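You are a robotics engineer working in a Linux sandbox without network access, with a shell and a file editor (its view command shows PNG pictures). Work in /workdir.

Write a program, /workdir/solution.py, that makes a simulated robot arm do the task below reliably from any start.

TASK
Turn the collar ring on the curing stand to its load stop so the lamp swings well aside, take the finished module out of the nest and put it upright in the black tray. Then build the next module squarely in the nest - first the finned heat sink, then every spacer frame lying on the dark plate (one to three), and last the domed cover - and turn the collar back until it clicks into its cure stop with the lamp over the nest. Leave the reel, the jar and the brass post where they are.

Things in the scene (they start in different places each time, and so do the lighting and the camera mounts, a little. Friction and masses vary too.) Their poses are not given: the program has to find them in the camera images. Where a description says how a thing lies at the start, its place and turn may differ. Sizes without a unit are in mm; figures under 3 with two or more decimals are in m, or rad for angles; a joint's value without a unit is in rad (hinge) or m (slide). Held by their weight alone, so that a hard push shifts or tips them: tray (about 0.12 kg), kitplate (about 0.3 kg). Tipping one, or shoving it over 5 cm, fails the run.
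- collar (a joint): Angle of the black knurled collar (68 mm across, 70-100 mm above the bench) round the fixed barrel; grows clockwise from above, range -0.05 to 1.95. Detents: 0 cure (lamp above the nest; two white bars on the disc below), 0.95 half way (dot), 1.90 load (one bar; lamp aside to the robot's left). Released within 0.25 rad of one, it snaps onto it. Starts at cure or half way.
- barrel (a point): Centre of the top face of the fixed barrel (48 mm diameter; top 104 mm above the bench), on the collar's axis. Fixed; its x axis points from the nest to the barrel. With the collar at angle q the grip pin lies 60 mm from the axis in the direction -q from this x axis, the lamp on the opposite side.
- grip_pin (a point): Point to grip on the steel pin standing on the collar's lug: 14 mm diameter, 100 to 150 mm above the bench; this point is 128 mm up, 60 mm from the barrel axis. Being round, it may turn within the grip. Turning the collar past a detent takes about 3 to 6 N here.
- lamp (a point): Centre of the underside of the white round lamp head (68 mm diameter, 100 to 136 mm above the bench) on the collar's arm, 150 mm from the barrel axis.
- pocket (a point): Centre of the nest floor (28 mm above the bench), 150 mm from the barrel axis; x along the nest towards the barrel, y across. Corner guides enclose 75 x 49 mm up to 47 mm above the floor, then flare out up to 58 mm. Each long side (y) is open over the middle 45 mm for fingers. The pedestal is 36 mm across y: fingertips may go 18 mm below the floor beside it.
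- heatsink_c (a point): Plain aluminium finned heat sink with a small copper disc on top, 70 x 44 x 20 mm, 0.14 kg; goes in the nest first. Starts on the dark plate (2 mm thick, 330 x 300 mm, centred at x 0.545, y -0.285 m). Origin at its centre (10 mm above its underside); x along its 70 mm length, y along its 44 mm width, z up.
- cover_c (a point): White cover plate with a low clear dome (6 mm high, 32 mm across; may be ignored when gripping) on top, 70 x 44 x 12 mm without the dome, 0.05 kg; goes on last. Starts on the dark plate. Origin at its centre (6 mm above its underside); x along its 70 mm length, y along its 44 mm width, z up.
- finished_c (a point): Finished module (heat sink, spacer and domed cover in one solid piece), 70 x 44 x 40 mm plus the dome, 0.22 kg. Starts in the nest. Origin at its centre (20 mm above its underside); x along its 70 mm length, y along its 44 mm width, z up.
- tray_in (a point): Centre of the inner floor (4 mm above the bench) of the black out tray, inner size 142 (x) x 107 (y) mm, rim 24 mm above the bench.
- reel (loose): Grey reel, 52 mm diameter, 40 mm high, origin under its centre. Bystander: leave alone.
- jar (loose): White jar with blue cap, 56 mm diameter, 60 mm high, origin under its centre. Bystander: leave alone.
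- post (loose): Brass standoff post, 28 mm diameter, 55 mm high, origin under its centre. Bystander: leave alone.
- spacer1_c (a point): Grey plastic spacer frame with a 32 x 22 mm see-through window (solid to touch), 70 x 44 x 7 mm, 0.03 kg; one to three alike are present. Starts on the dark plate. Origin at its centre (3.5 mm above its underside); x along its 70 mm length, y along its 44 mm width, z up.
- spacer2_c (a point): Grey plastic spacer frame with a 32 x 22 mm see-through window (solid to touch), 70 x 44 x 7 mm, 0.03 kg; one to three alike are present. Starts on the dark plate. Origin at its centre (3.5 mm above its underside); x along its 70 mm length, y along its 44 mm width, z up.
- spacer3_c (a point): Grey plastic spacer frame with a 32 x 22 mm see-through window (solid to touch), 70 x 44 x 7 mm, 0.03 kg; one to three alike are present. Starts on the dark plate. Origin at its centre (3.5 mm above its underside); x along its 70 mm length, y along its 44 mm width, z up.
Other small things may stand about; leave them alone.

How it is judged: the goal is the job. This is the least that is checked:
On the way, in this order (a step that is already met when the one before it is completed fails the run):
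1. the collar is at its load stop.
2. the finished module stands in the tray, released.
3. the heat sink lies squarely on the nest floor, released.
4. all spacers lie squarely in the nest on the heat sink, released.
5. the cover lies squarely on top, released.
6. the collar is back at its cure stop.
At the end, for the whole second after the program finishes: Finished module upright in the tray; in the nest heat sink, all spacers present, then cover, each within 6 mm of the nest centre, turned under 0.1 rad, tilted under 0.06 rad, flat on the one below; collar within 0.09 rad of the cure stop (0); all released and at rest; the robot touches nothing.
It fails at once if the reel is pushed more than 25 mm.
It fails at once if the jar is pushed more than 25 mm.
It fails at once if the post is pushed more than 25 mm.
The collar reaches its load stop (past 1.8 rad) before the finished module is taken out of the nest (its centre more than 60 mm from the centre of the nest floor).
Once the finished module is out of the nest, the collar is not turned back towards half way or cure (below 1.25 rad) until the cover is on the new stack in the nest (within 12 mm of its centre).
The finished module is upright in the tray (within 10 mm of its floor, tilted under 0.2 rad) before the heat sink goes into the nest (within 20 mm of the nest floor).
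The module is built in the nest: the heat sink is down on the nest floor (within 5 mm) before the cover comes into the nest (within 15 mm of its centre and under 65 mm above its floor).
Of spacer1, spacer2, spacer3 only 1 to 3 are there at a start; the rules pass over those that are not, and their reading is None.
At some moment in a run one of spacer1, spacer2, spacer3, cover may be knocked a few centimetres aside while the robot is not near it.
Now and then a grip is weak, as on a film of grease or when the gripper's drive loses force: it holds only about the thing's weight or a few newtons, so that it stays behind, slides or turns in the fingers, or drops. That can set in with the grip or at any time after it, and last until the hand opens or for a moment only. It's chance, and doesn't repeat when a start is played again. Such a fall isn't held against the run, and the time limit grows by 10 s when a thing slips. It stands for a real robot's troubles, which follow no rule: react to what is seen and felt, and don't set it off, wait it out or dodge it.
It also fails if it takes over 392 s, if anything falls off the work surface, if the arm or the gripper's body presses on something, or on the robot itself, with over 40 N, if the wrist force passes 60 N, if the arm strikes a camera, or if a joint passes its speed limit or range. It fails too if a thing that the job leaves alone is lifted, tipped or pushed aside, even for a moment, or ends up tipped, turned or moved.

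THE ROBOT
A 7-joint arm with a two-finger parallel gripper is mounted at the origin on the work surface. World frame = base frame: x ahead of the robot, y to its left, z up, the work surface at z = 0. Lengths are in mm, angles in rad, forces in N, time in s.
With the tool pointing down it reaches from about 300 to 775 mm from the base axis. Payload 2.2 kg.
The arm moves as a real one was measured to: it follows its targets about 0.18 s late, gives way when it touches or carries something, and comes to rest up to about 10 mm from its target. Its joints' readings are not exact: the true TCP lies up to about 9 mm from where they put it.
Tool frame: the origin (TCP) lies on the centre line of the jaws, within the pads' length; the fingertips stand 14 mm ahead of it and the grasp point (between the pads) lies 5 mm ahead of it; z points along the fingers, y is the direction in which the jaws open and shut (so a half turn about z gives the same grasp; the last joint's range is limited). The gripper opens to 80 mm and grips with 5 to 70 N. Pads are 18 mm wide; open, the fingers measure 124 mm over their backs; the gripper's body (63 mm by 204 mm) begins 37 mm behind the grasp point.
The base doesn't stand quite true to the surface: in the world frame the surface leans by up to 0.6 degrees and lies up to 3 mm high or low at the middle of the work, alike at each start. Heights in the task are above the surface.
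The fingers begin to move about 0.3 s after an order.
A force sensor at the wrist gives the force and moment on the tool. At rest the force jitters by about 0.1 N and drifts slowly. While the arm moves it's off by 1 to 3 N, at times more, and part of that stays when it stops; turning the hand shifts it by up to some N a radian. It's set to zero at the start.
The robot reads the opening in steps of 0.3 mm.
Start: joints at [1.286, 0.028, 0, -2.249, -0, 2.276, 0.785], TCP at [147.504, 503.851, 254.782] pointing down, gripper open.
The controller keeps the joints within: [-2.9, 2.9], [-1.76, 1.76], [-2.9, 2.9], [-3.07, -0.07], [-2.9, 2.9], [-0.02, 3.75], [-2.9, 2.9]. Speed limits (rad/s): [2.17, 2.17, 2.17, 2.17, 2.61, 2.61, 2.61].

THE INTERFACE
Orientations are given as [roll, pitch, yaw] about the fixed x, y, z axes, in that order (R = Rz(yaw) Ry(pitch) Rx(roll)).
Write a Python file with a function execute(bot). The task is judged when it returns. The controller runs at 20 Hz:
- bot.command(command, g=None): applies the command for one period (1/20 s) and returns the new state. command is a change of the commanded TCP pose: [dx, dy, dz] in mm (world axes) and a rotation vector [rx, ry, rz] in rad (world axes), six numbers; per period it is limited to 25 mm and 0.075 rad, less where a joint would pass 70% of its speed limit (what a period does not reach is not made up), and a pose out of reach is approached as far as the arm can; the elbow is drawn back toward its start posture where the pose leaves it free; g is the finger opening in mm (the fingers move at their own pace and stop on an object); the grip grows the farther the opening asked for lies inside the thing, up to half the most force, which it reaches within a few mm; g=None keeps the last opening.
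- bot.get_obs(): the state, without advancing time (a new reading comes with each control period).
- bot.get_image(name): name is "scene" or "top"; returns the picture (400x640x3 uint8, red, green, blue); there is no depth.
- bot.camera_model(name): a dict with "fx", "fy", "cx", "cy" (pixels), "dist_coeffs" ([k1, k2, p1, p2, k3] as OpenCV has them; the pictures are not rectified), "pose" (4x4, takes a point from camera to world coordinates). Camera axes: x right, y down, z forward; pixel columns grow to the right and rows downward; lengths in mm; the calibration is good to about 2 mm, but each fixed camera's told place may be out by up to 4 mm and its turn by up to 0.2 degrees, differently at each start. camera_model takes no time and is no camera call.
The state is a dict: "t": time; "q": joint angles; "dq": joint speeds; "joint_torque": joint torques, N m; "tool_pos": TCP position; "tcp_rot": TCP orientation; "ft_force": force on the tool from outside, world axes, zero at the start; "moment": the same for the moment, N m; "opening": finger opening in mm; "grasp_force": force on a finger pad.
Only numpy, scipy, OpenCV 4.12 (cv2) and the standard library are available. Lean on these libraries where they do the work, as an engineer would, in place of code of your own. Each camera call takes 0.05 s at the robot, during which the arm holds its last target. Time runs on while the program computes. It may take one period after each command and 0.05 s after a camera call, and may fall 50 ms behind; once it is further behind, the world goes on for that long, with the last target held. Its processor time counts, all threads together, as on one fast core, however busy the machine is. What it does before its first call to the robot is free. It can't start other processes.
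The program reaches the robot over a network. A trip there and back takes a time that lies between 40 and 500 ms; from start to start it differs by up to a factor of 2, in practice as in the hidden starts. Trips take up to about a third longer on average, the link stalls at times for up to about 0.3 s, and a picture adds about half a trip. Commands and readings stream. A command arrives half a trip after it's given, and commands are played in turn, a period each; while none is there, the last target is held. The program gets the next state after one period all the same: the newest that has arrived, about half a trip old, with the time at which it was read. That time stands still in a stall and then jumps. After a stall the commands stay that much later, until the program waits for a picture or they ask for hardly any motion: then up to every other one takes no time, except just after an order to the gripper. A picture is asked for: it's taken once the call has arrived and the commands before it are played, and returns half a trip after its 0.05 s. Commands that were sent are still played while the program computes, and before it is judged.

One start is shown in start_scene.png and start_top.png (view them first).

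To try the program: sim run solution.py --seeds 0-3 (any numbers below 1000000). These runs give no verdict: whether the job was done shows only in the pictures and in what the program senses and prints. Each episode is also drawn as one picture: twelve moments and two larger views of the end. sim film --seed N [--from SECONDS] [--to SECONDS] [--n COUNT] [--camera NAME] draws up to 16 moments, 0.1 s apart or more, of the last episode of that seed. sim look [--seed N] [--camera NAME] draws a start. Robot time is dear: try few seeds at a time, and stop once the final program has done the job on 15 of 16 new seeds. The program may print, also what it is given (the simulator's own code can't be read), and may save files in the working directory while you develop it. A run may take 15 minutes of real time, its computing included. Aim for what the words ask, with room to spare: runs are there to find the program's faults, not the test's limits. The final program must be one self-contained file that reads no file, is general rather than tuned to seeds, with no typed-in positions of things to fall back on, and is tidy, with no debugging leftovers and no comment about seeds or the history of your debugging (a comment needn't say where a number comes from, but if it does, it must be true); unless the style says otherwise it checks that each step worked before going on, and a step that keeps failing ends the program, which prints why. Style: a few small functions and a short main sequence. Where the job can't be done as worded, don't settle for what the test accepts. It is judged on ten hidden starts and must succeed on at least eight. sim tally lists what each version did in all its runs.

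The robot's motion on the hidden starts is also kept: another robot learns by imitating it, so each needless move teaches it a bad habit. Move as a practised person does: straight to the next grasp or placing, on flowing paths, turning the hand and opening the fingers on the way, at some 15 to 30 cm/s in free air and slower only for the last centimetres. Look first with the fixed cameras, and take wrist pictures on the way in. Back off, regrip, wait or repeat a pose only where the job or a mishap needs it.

View /workdir/start_scene.png

View /workdir/start_top.png

```bash
cd /workdir; ls -la; sim --help; sim run --help; sim look --help; sim film --help; python3 -c "import cv2,scipy,numpy;print(cv2.__version__,scipy.__version__,numpy.__version__)"; nproc
```

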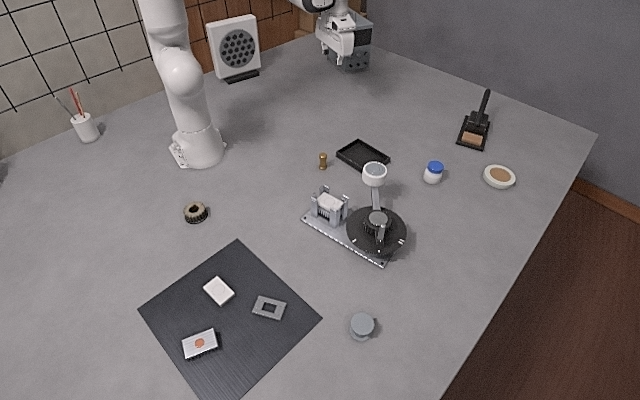

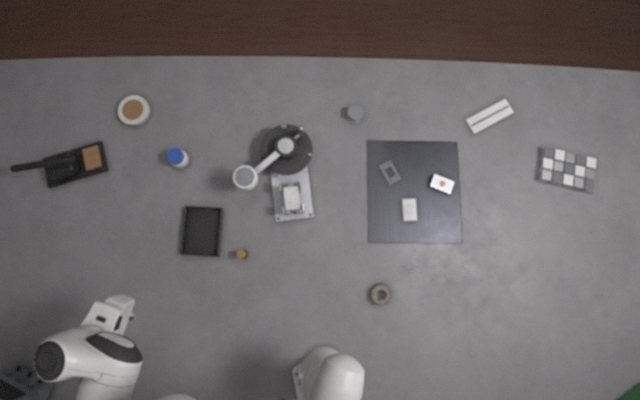

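```text
total 656
drwxr-xr-x  3 agent agent   4096 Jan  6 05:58 .
drwxr-xr-x 23 root  root    4096 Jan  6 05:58 ..
drwxr-xr-x  2 agent agent   4096 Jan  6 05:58 pics
-rw-r--r--  1 agent agent 369741 Jan  1  1970 start_scene.png
-rw-r--r--  1 agent agent 285815 Jan  1  1970 start_top.png
usage: sim [-h] {run,look,film,tally} ...

positional arguments:
  {run,look,film,tally}

options:
  -h, --help            show this help message and exit
usage: sim run [-h] [--seeds SEEDS] [--film] program

positional arguments:
  program

options:
  -h, --help     show this help message and exit
  --seeds SEEDS
  --film
usage: sim look [-h] [--seed SEED] [--camera CAMERA]

options:
  -h, --help       show this help message and exit
  --seed SEED
  --camera CAMERA
usage: sim film [-h] [--seed SEED] [--from START] [--to STOP] [--n N]
                [--camera CAMERA]

options:
  -h, --help       show this help message and exit
  --seed SEED
  --from START
  --to STOP
  --n N
  --camera CAMERA
4.12.0 1.16.1 2.3.5
4
```

```bash
cd /workdir; mkdir -p dev data; sim look --seed 1; sim look --seed 1 --camera top; sim look --seed 1 --camera wrist; ls pics
cat > dev/grab.py <<'E'
import numpy as np, cv2, pickle, time, os
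def execute(bot):
    o=bot.get_obs(); print(o)
    d={'obs':o}
    for n in ('scene','top'):
        d[n+'_m']=bot.camera_model(n); print(d[n+'_m'])
        d[n]=[]
        for i in range(3):
            d[n].append(bot.get_image(n)); print(bot.get_obs()['t'])
    k=len([f for f in os.listdir('/workdir/data') if f.startswith('s')])
    pickle.dump(d,open('/workdir/data/s%d_%d.pkl'%(k,int(d['top'][0].sum())),'wb'))
E
sim run dev/grab.py --seeds 0-1; ls data pics; sim tally
```

```text
picture: /workdir/pics/look_1.png
picture: /workdir/pics/look_2.png
look_1.png
look_2.png
seed 0: ran (2.81 s)
  peaks (forces smoothed over 0.04 s; joint_speed as a share of its limit): {'wrist_N': 0.06, 'joint_speed': 0.0}
  printed:
    {'t': 0.0, 'q': array([ 1.28587505e+00,  2.65097182e-02,  1.29492363e-04, -2.24806612e+00,
           -2.22673871e-07,  2.27618678e+00,  7.85447071e-01]), 'dq': array([-3.23337413e-03, -1.17904546e-03, -2.55600961e-03, -4.88111593e-05,
            1.55215863e-03,  4.92991830e-03,  6.77224479e-04]), 'joint_torque': array([ -0.06830487, -29.17149428,  -0.031757  ,  20.58211606,
             0.47420063,   2.17382896,   0.12387031]), 'tool_pos': array([147.59430214, 504.16658907, 255.65449642]), 'tcp_rot': array([-3.14158931e+00, -1.61094042e-03,  1.28595457e+00]), 'ft_force': array([0., 0., 0.]), 'moment': array([-0.00196822, -0.00127312, -0.00296051]), 'grasp_force': 0.0, 'opening': 80.64}
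    {'fx': 337.8380755407309, 'fy': 337.8380755407309, 'cx': 318.68368918469235, 'cy': 198.06087364685595, 'dist_coeffs': array([-0.06945884,  0.        ,  0.        ,  0.        ,  0.        ]), 'pose': array([[ 7.58327714e-01,  4.96360194e-01, -4.22570273e-01,
             8.99283262e+02],
           [ 6.51841023e-01, -5.70917373e-01,  4.99155922e-01,
            -4.03481325e+02],
           [ 6.50842012e-03, -6.53972408e-01, -7.56490403e-01,
             7.70510561e+02],
           [ 0.00000000e+00,  0.00000000e+00,  0.00000000e+00,
             1.00000000e+00]])}
    0.175
    0.4167
    0.65
    {'fx': 398.46215861231263, 'fy': 398.46215861231263, 'cx': 318.3179872227733, 'cy': 196.0852189270526, 'dist_coeffs': array([-0.08411353,  0.        ,  0.        ,  0.        ,  0.        ]), 'pose': array([[-5.87906331e-03, -9.84170657e-01,  1.77125818e-01,
             3.30602224e+02],
           [-9.99962544e-01,  6.91111910e-03,  5.21029366e-03,
             2.22323494e+01],
           [-6.35195576e-03, -1.77088552e-01, -9.84174424e-01,
             1.22563379e+03],
           [ 0.00000000e+00,  0.00000000e+00,  0.00000000e+00,
             1.00000000e+00]])}
    0.9583
    1.2083
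    1.45
seed 1: ran (2.76 s)
  peaks (forces smoothed over 0.04 s; joint_speed as a share of its limit): {'wrist_N': 0.06, 'joint_speed': 0.0}
  printed:
    {'t': 0.0, 'q': array([ 1.28590534e+00,  2.65374783e-02,  8.72491092e-05, -2.24809628e+00,
            8.33411329e-06,  2.27626690e+00,  7.85387199e-01]), 'dq': array([-2.75800600e-03,  2.82194080e-05,  3.64609102e-03,  2.76344344e-03,
            1.96021785e-03,  2.46238654e-03,  1.60855731e-03]), 'joint_torque': array([-6.74953099e-02, -2.91654704e+01, -2.88610928e-02,  2.05892868e+01,
            4.79566646e-01,  2.17614256e+00,  1.23775993e-01]), 'tool_pos': array([147.60029569, 504.16746349, 255.63389057]), 'tcp_rot': array([-3.14158400e+00, -1.63315011e-03,  1.28599696e+00]), 'ft_force': array([0., 0., 0.]), 'moment': array([ 0.00292146, -0.00668417,  0.00197758]), 'grasp_force': 0.0, 'opening': 80.64}
    {'fx': 337.8380755407309, 'fy': 337.8380755407309, 'cx': 318.68368918469235, 'cy': 198.06087364685595, 'dist_coeffs': array([-0.06945884,  0.        ,  0.        ,  0.        ,  0.        ]), 'pose': array([[ 7.74181742e-01,  4.64048115e-01, -4.30467163e-01,
             9.01614937e+02],
           [ 6.32885456e-01, -5.56839875e-01,  5.37945493e-01,
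            -4.27446838e+02],
           [ 9.93131068e-03, -6.88903985e-01, -7.24784567e-01,
             7.35410618e+02],
           [ 0.00000000e+00,  0.00000000e+00,  0.00000000e+00,
             1.00000000e+00]])}
    0.175
    0.3833
    0.675
    {'fx': 398.46215861231263, 'fy': 398.46215861231263, 'cx': 318.3179872227733, 'cy': 196.0852189270526, 'dist_coeffs': array([-0.08411353,  0.        ,  0.        ,  0.        ,  0.        ]), 'pose': array([[-2.02565282e-02, -9.82668586e-01,  1.84261017e-01,
             3.14684206e+02],
           [-9.99742086e-01,  2.18012874e-02,  6.36128310e-03,
             3.15385894e+01],
           [-1.02681605e-02, -1.84084636e-01, -9.82856760e-01,
             1.24901340e+03],
           [ 0.00000000e+00,  0.00000000e+00,  0.00000000e+00,
             1.00000000e+00]])}
    0.9167
    1.15
    1.3833
2 run
data:
s0_102461040.pkl
s1_95386280.pkl

pics:
look_1.png
look_2.png
version 1, dev/grab.py: 2 runs, on seeds 0-1; peak wrist force 0 N, highest fall 0 mm, largest shift of a thing to be left alone 0 mm
The program as it stands hasn't run.
refused: cameras: scene, top
```

View /workdir/pics/look_1.png

View /workdir/pics/look_2.png

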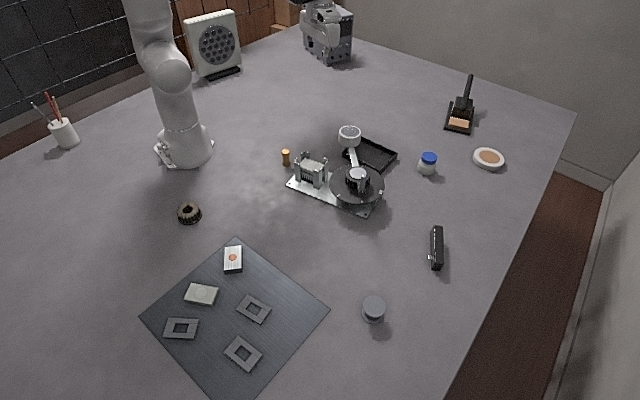

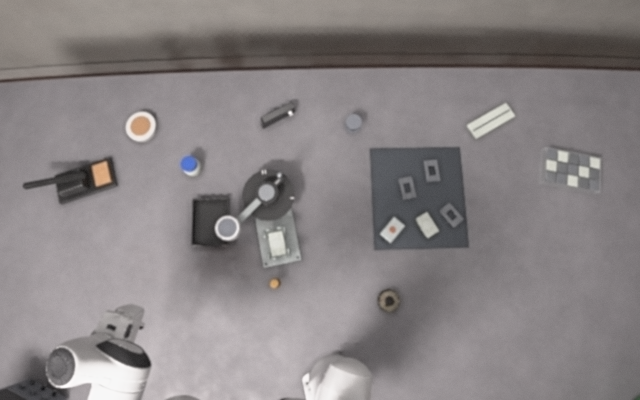

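```bash
cd /workdir; cat > dev/grab.py <<'E'
import numpy as np, cv2, pickle, time, os
def execute(bot):
    d={'obs':bot.get_obs()}
    for n in ('scene','top'):
        d[n+'_m']=bot.camera_model(n)
        d[n]=[bot.get_image(n) for i in range(2)]
    print(int(d['top'][0].sum()), bot.get_obs()['t'])
    pickle.dump(d,open('/workdir/data/g_%d.pkl'%(int(d['top'][0].sum())),'wb'))
E
sim run dev/grab.py --seeds 2-15 > dev/grab.log; python3 - <<'E'
import re,os
t=open('/workdir/dev/grab.log').read()
for s,k,tt in re.findall(r'seed (\d+):.*?printed:\s+(\d+) ([\d.]+)',t,re.S):
    os.rename(f'/workdir/data/g_{k}.pkl',f'/workdir/data/s{s}.pkl'); print(s,tt)
E
mv data/s0_* data/s0.pkl; mv data/s1_* data/s1.pkl
python3 - <<'E'
import pickle,cv2,numpy as np
for n in ('scene','top'):
  for h in (0,1):
    im=[pickle.load(open(f'/workdir/data/s{i}.pkl','rb'))[n][0] for i in range(h*8,h*8+8)]
    im=[a[100:400,100:540] if n=='scene' else a[60:360,110:550] for a in im]
    cv2.imwrite(f'/workdir/pics/m_{n}{h}.png',np.vstack([np.hstack(im[:4]),np.hstack(im[4:])])[...,::-1])
E
```

View /workdir/pics/m_scene0.png

View /workdir/pics/m_scene1.png

View /workdir/pics/m_top0.png

View /workdir/pics/m_top1.png

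```text
2 1.1083
3 1.05
4 1.45
5 1.4
6 1.4167
7 1.1333
8 1.1
9 1.1667
10 1.1083
11 1.0667
12 1.4083
13 0.9833
14 0.9333
15 1.3333
```

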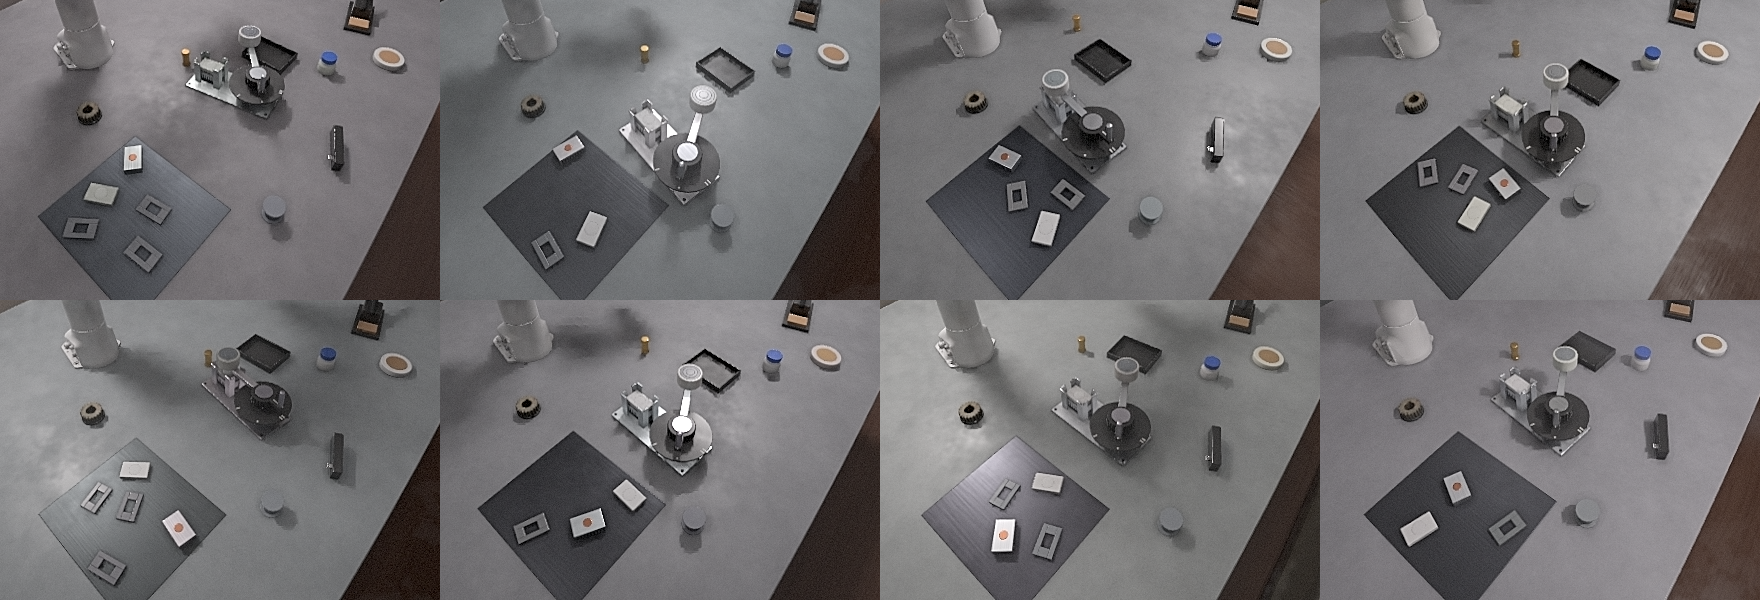

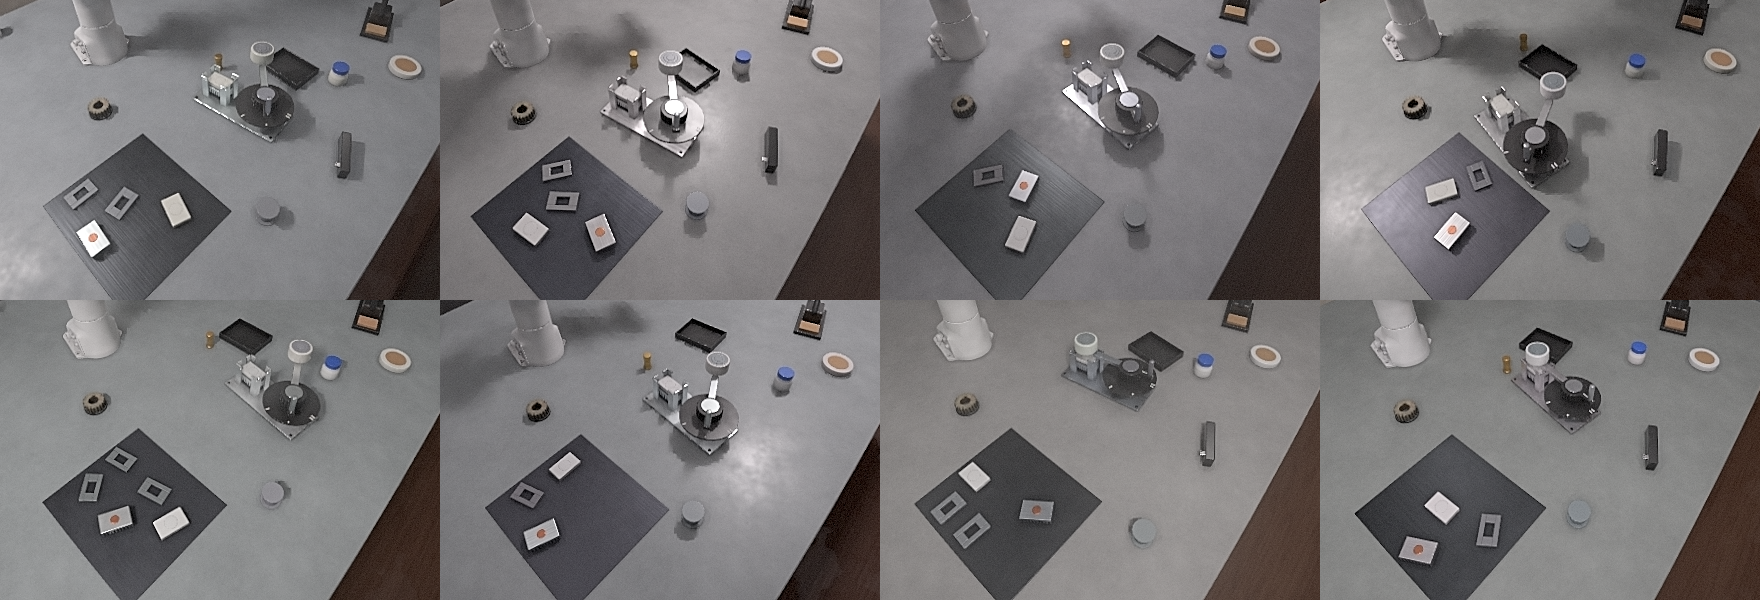

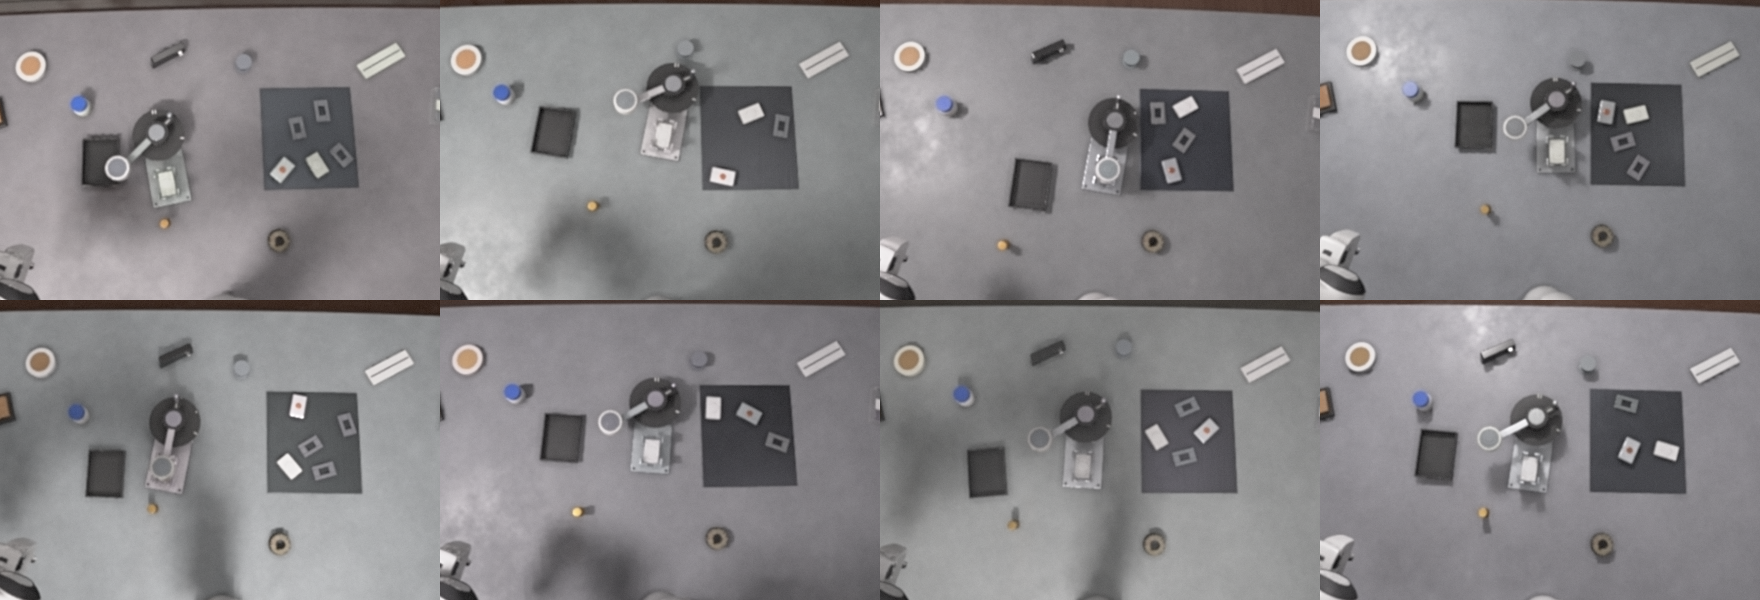

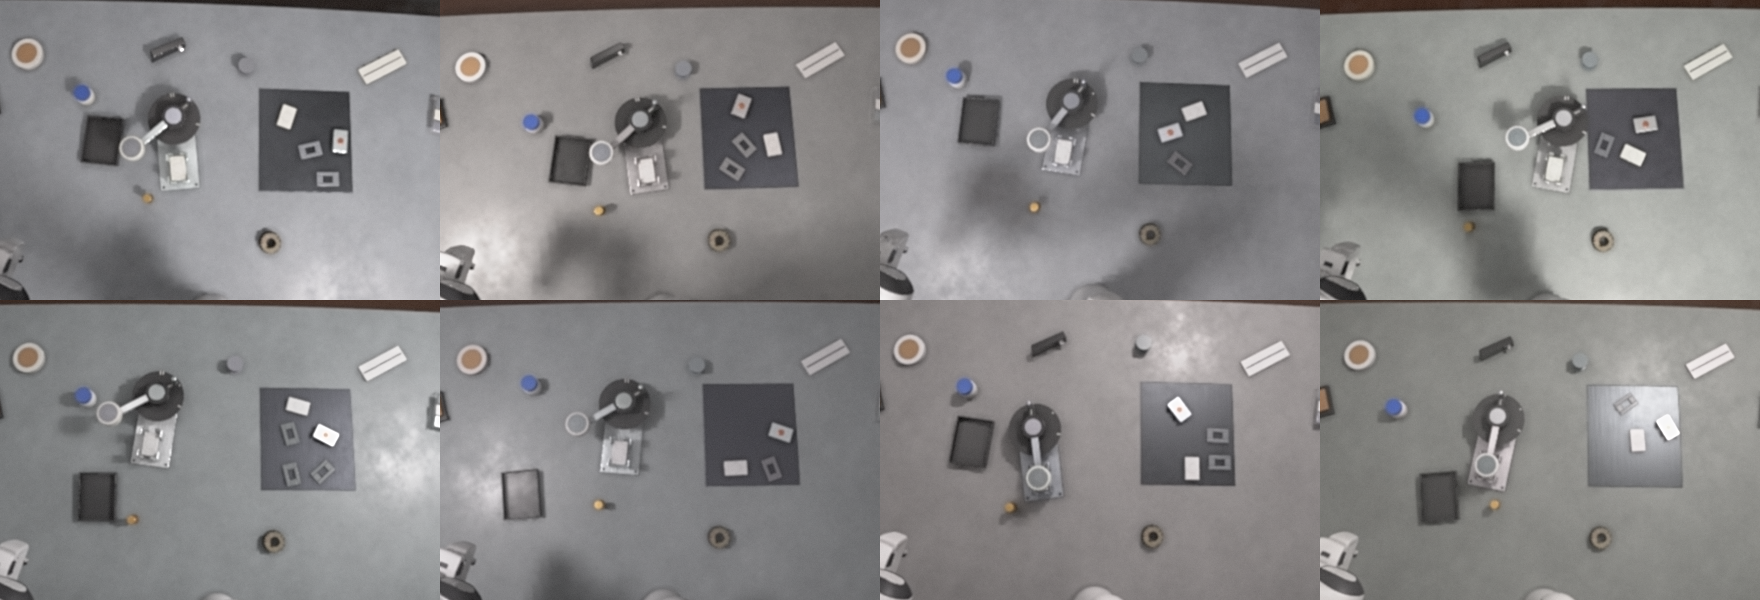

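```bash
cd /workdir; mv data/s0.pkl data/t; mv data/s1.pkl data/s0.pkl; mv data/t data/s1.pkl
cat > dev/util.py <<'E'
import pickle,cv2,numpy as np
def load(i): return pickle.load(open(f'/workdir/data/s{i}.pkl','rb'))
def proj(m,P):
    T=np.linalg.inv(m['pose']);P=np.asarray(P,float);c=P@T[:3,:3].T+T[:3,3]
    x=c[...,:2]/c[...,2:];r=(x*x).sum(-1,keepdims=True);x=x*(1+m['dist_coeffs'][0]*r)
    return x*[m['fx'],m['fy']]+[m['cx'],m['cy']]
def rect(m,img,z,x0,x1,y0,y1,s):
    X,Y=np.meshgrid(np.arange(x1,x0,-s),np.arange(y1,y0,-s),indexing='ij')
    uv=proj(m,np.stack([X,Y,0*X+z],-1)).astype(np.float32)
    return cv2.remap(img,uv[...,0],uv[...,1],cv2.INTER_CUBIC)
def save(n,im): cv2.imwrite('/workdir/pics/'+n+'.png',im[...,::-1])
E
cd dev; python3 - <<'E'
from util import *
o=[]
for i,(u,v) in {3:(310,215),0:(325,225),6:(325,205),2:(300,220),12:(290,190),7:(315,205)}.items():
    d=load(i);a=np.mean(d['scene'],0).astype(np.uint8)
    o.append(cv2.resize(a[v-65:v+60,u-55:u+75],None,fx=4.6,fy=4.6,interpolation=cv2.INTER_CUBIC))
save('z',np.vstack([np.hstack(o[:3]),np.hstack(o[3:])]))
o=[]
for i in (3,0,6,2,12,7):
    d=load(i);a=np.mean(d['top'],0).astype(np.uint8)
    o.append(rect(d['top_m'],a,10,350,800,-150,300,0.75))
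save('z2',np.vstack([np.hstack(o[:3]),np.hstack(o[3:])]))
E
```

View /workdir/pics/z.png

View /workdir/pics/z2.png

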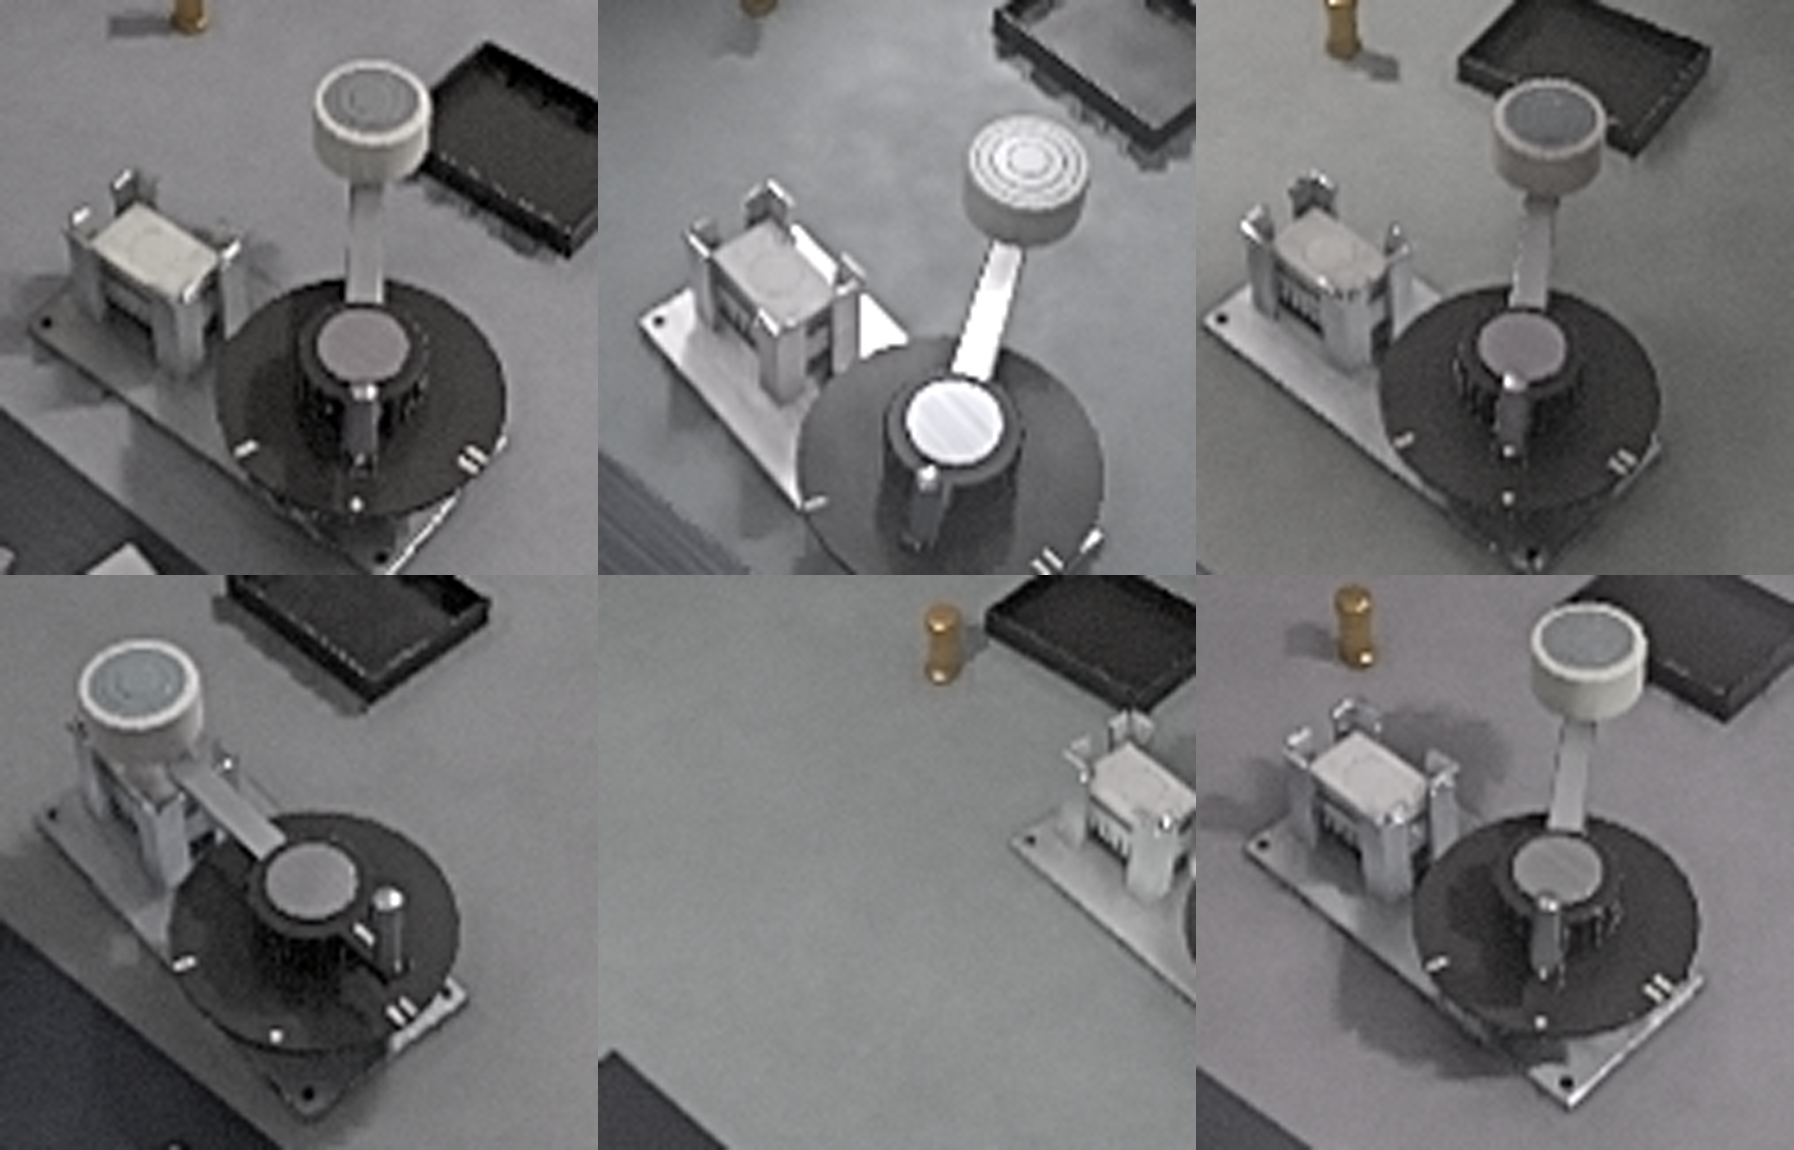

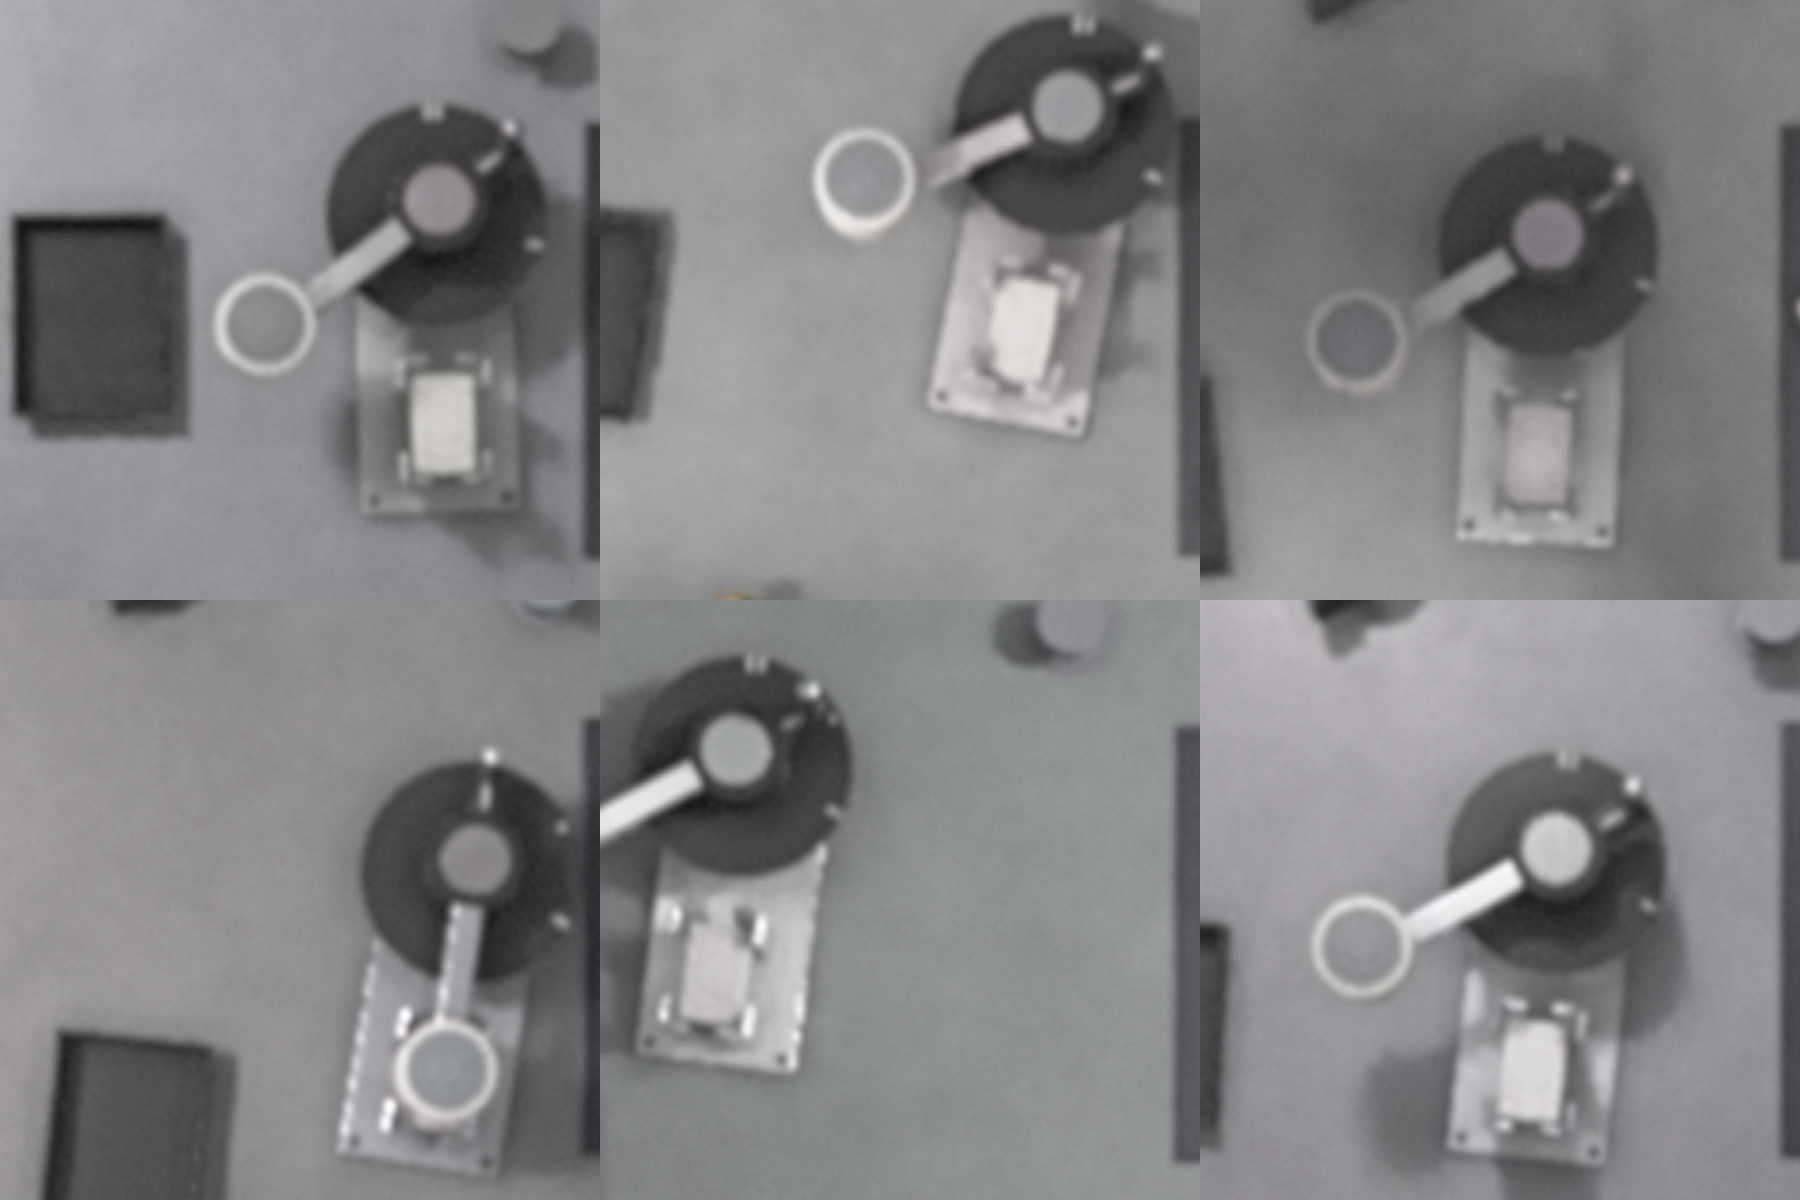

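```bash
cd /workdir/dev; cat > v0.py <<'E'
from util import *
from scipy.optimize import least_squares
from scipy.spatial.transform import Rotation as Rot
from scipy.ndimage import map_coordinates
def gray(ims): return np.log(np.mean(ims,0).mean(-1)+20).astype(np.float32)
def circle(r,z,c=(0,0),n=40,a0=0,a1=2*np.pi):
    a=np.linspace(a0,a1,n,endpoint=False);N=np.c_[np.cos(a),np.sin(a),0*a]
    return N*r+[*c,z],N
def box(l,w,z,c=(0,0),step=5):
    P=[];N=[]
    for n,h,s in (((1,0),l/2,w/2),((-1,0),l/2,w/2),((0,1),w/2,l/2),((0,-1),w/2,l/2)):
        for t in np.linspace(-s+3,s-3,int(2*s/step)):
            P.append((n[0]*h-n[1]*t+c[0],n[1]*h+n[0]*t+c[1],z));N.append((*n,0))
    return np.array(P),np.array(N,float)
def meas(m,g,P,N,sign,reach):
    uv=proj(m,P);T=np.cross([0,0,1],N);t=proj(m,P+T)-uv;n=np.c_[t[:,1],-t[:,0]];n/=np.linalg.norm(n,axis=1)[:,None]
    n*=np.sign(((proj(m,P+N)-uv)*n).sum(1))[:,None]
    s=np.arange(-reach-.5,reach+.51,.25);pts=uv[:,None]+s[None,:,None]*n[:,None]
    pr=cv2.remap(g,pts[...,0].astype(np.float32),pts[...,1].astype(np.float32),cv2.INTER_CUBIC)
    d=pr[:,:-4]-pr[:,4:];d=d*sign if sign else abs(d)
    k=d.argmax(1);ok=(k>0)&(k<d.shape[1]-1)&(d.max(1)>.03)&(uv[:,1]<395)
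    return uv+s[2:-2][k][:,None]*n,n,ok
def fitcircle(m,g,c,r,z,sign,reach=(3,2,1.5)):
    p=np.array([*c,r],float)
    for R in reach:
        P,N=circle(p[2],z,p[:2]);e,n,ok=meas(m,g,P,N,sign,R)
        p=least_squares(lambda p:((proj(m,circle(p[2],z,p[:2])[0])-e)*n).sum(1)[ok],p,loss='cauchy',f_scale=.4).x
    return p
def fitbox(m,g,p,z,sign,reach=(4,2,1.5)):
    p=np.array(p,float);P0,N0=box(p[3],p[4],z);l,w=p[3:]
    def f(p):
        R=Rot.from_euler('z',p[2]).as_matrix();return (P0*[p[3]/l,p[4]/w,1])@R.T+[p[0],p[1],0],N0@R.T
    for R in reach:
        e,n,ok=meas(m,g,*f(p),sign,R)
        p=least_squares(lambda p:((proj(m,f(p)[0])-e)*n).sum(1)[ok],p,loss='cauchy',f_scale=.4).x
    return p
if __name__=='__main__':
  np.set_printoptions(precision=2,suppress=True,linewidth=200)
  out={}
  for i in range(16):
    d=load(i);G={n:gray(d[n]) for n in('top','scene')}
    pl=[fitbox(d[n+'_m'],G[n],[545,-285,0,330,300],2,0) for n in G]
    r=rect(d['top_m'],G['top'],104,350,850,-250,350,2)
    Y,X=np.mgrid[-30:31,-30:31]*2;rr=np.hypot(X,Y);T=(rr<24).astype(np.float32)
    s=cv2.matchTemplate(r,T,cv2.TM_CCOEFF);a,b=np.unravel_index(s.argmax(),s.shape);c=np.array([850-2*(a+30),350-2*(b+30)])
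    bs=[fitcircle(d[n+'_m'],G[n],c,24,104,1) for n in G]
    best=max(((np.mean(map_coordinates(G['top'],proj(d['top_m'],circle(31,136,c-150*np.array([np.cos(a),np.sin(a)]))[0]).T[::-1],order=1)-map_coordinates(G['top'],proj(d['top_m'],circle(22,136,c-150*np.array([np.cos(a),np.sin(a)]))[0]).T[::-1],order=1)),a) for a in np.arange(-1.4,.5,.02)))
    lc=c-150*np.array([np.cos(best[1]),np.sin(best[1])])
    l=fitcircle(d['top_m'],G['top'],lc,27,136,-1)
    v=bs[0][:2]-l[:2];a=np.arctan2(v[1],v[0]);q=.95*(a<-.45)
    print(i,*pl,*bs,l,np.hypot(*v).round(1),(a+q).round(3))
    out[i]=(bs,a+q,q)
  pickle.dump(out,open('st.pkl','wb'))
E
python3 v0.py
```

```text
0 [ 547.72 -283.75   -0.    328.93  297.4 ] [ 540.82 -285.17   -0.    331.67  300.8 ] [690.24 -44.9   25.31] [681.5  -43.33  24.3 ] [631.58  93.24  26.2 ] 150.1 -0.219
1 [ 539.74 -278.75   -0.    329.09  298.35] [ 546.11 -288.36    0.    330.01  298.71] [545.21 192.1   25.18] [547.7  186.63  24.33] [439.5  298.94  26.01] 150.3 0.159
2 [ 548.4  -287.92   -0.    328.67  295.43] [ 543.88 -282.32    0.    328.57  299.34] [584.57 -48.96  25.03] [577.66 -44.47  24.57] [435.1  -26.52  26.38] 151.1 -0.149
3 [ 545.85 -288.58   -0.    327.71  297.3 ] [ 546.08 -284.58    0.    328.77  299.1 ] [626.83 -24.69  24.98] [624.08 -21.05  24.19] [534.75  94.32  26.13] 150.5 0.038
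4 [ 543.27 -281.06   -0.    325.7   296.02] [ 538.98 -285.05    0.    332.7   302.14] [ 442.08 -192.01   24.46] [ 455.03 -193.67   22.53] [ 317.34 -110.88   27.  ] 148.8 0.373
5 [ 542.46 -284.59   -0.    326.32  294.95] [ 544.9  -287.67    0.    330.09  299.72] [ 617.93 -160.69   25.24] [ 610.94 -158.42   25.47] [ 463.4  -142.09   25.13] 155.6 -0.12
6 [ 543.99 -284.93    0.    328.19  297.78] [ 547.12 -283.81    0.    329.74  301.3 ] [ 527.4  -174.34   23.52] [ 531.05 -169.06   23.07] [ 402.49 -239.11   26.1 ] 140.7 0.478
7 [ 546.42 -285.4    -0.    327.31  296.45] [ 540.97 -282.1     0.    329.36  300.26] [590.77  32.    25.16] [585.22  37.5   24.44] [516.68 162.91  26.33] 150.4 -0.106
8 [ 543.98 -288.99    0.    326.29  296.87] [ 548.64 -287.55    0.    328.47  299.57] [588.12 125.85  25.52] [590.21 127.91  24.26] [486.85 237.23  26.39] 150.5 0.117
9 [ 549.21 -283.85   -0.    328.24  296.87] [ 543.36 -282.44    0.    329.27  299.34] [592.45  59.07  25.28] [586.69  56.71  31.68] [491.42 170.25  26.1 ] 150.2 0.117
10 [ 544.13 -282.19   -0.    328.05  297.14] [ 547.53 -280.4    -0.    330.25  300.15] [617.6   81.24  24.64] [617.64  87.23  24.35] [496.1  168.87  26.18] 149.8 0.325
11 [ 541.54 -285.25    0.    326.03  297.12] [ 542.34 -286.89    0.    330.55  300.16] [584.88 -54.02  25.09] [585.15 -55.06  24.48] [522.86  82.22  26.02] 149.7 -0.194
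12 [ 542.95 -281.8    -0.    328.83  298.87] [ 547.18 -285.12    0.    327.61  298.1 ] [660.71 186.48  25.47] [661.89 184.13  24.29] [590.16 319.05  26.24] 150.2 -0.132
13 [ 552.16 -282.34    0.    329.25  297.1 ] [ 544.62 -284.51    0.    329.11  299.61] [639.36 115.67  25.33] [629.94 114.2   24.59] [565.93 247.23  26.57] 150.7 -0.112
14 [ 544.74 -281.99    0.    330.63  298.94] [ 544.05 -282.18    0.    328.8   299.59] [536.62 193.84  25.06] [533.25 196.42  24.45] [387.65 169.4   26.45] 151.0 0.163
15 [ 542.7  -280.76    0.01  327.48  299.88] [ 545.52 -284.67    0.    328.74  299.34] [578.69 146.79  25.14] [577.29 146.27  24.82] [430.07 170.93  26.15] 150.6 -0.161
```

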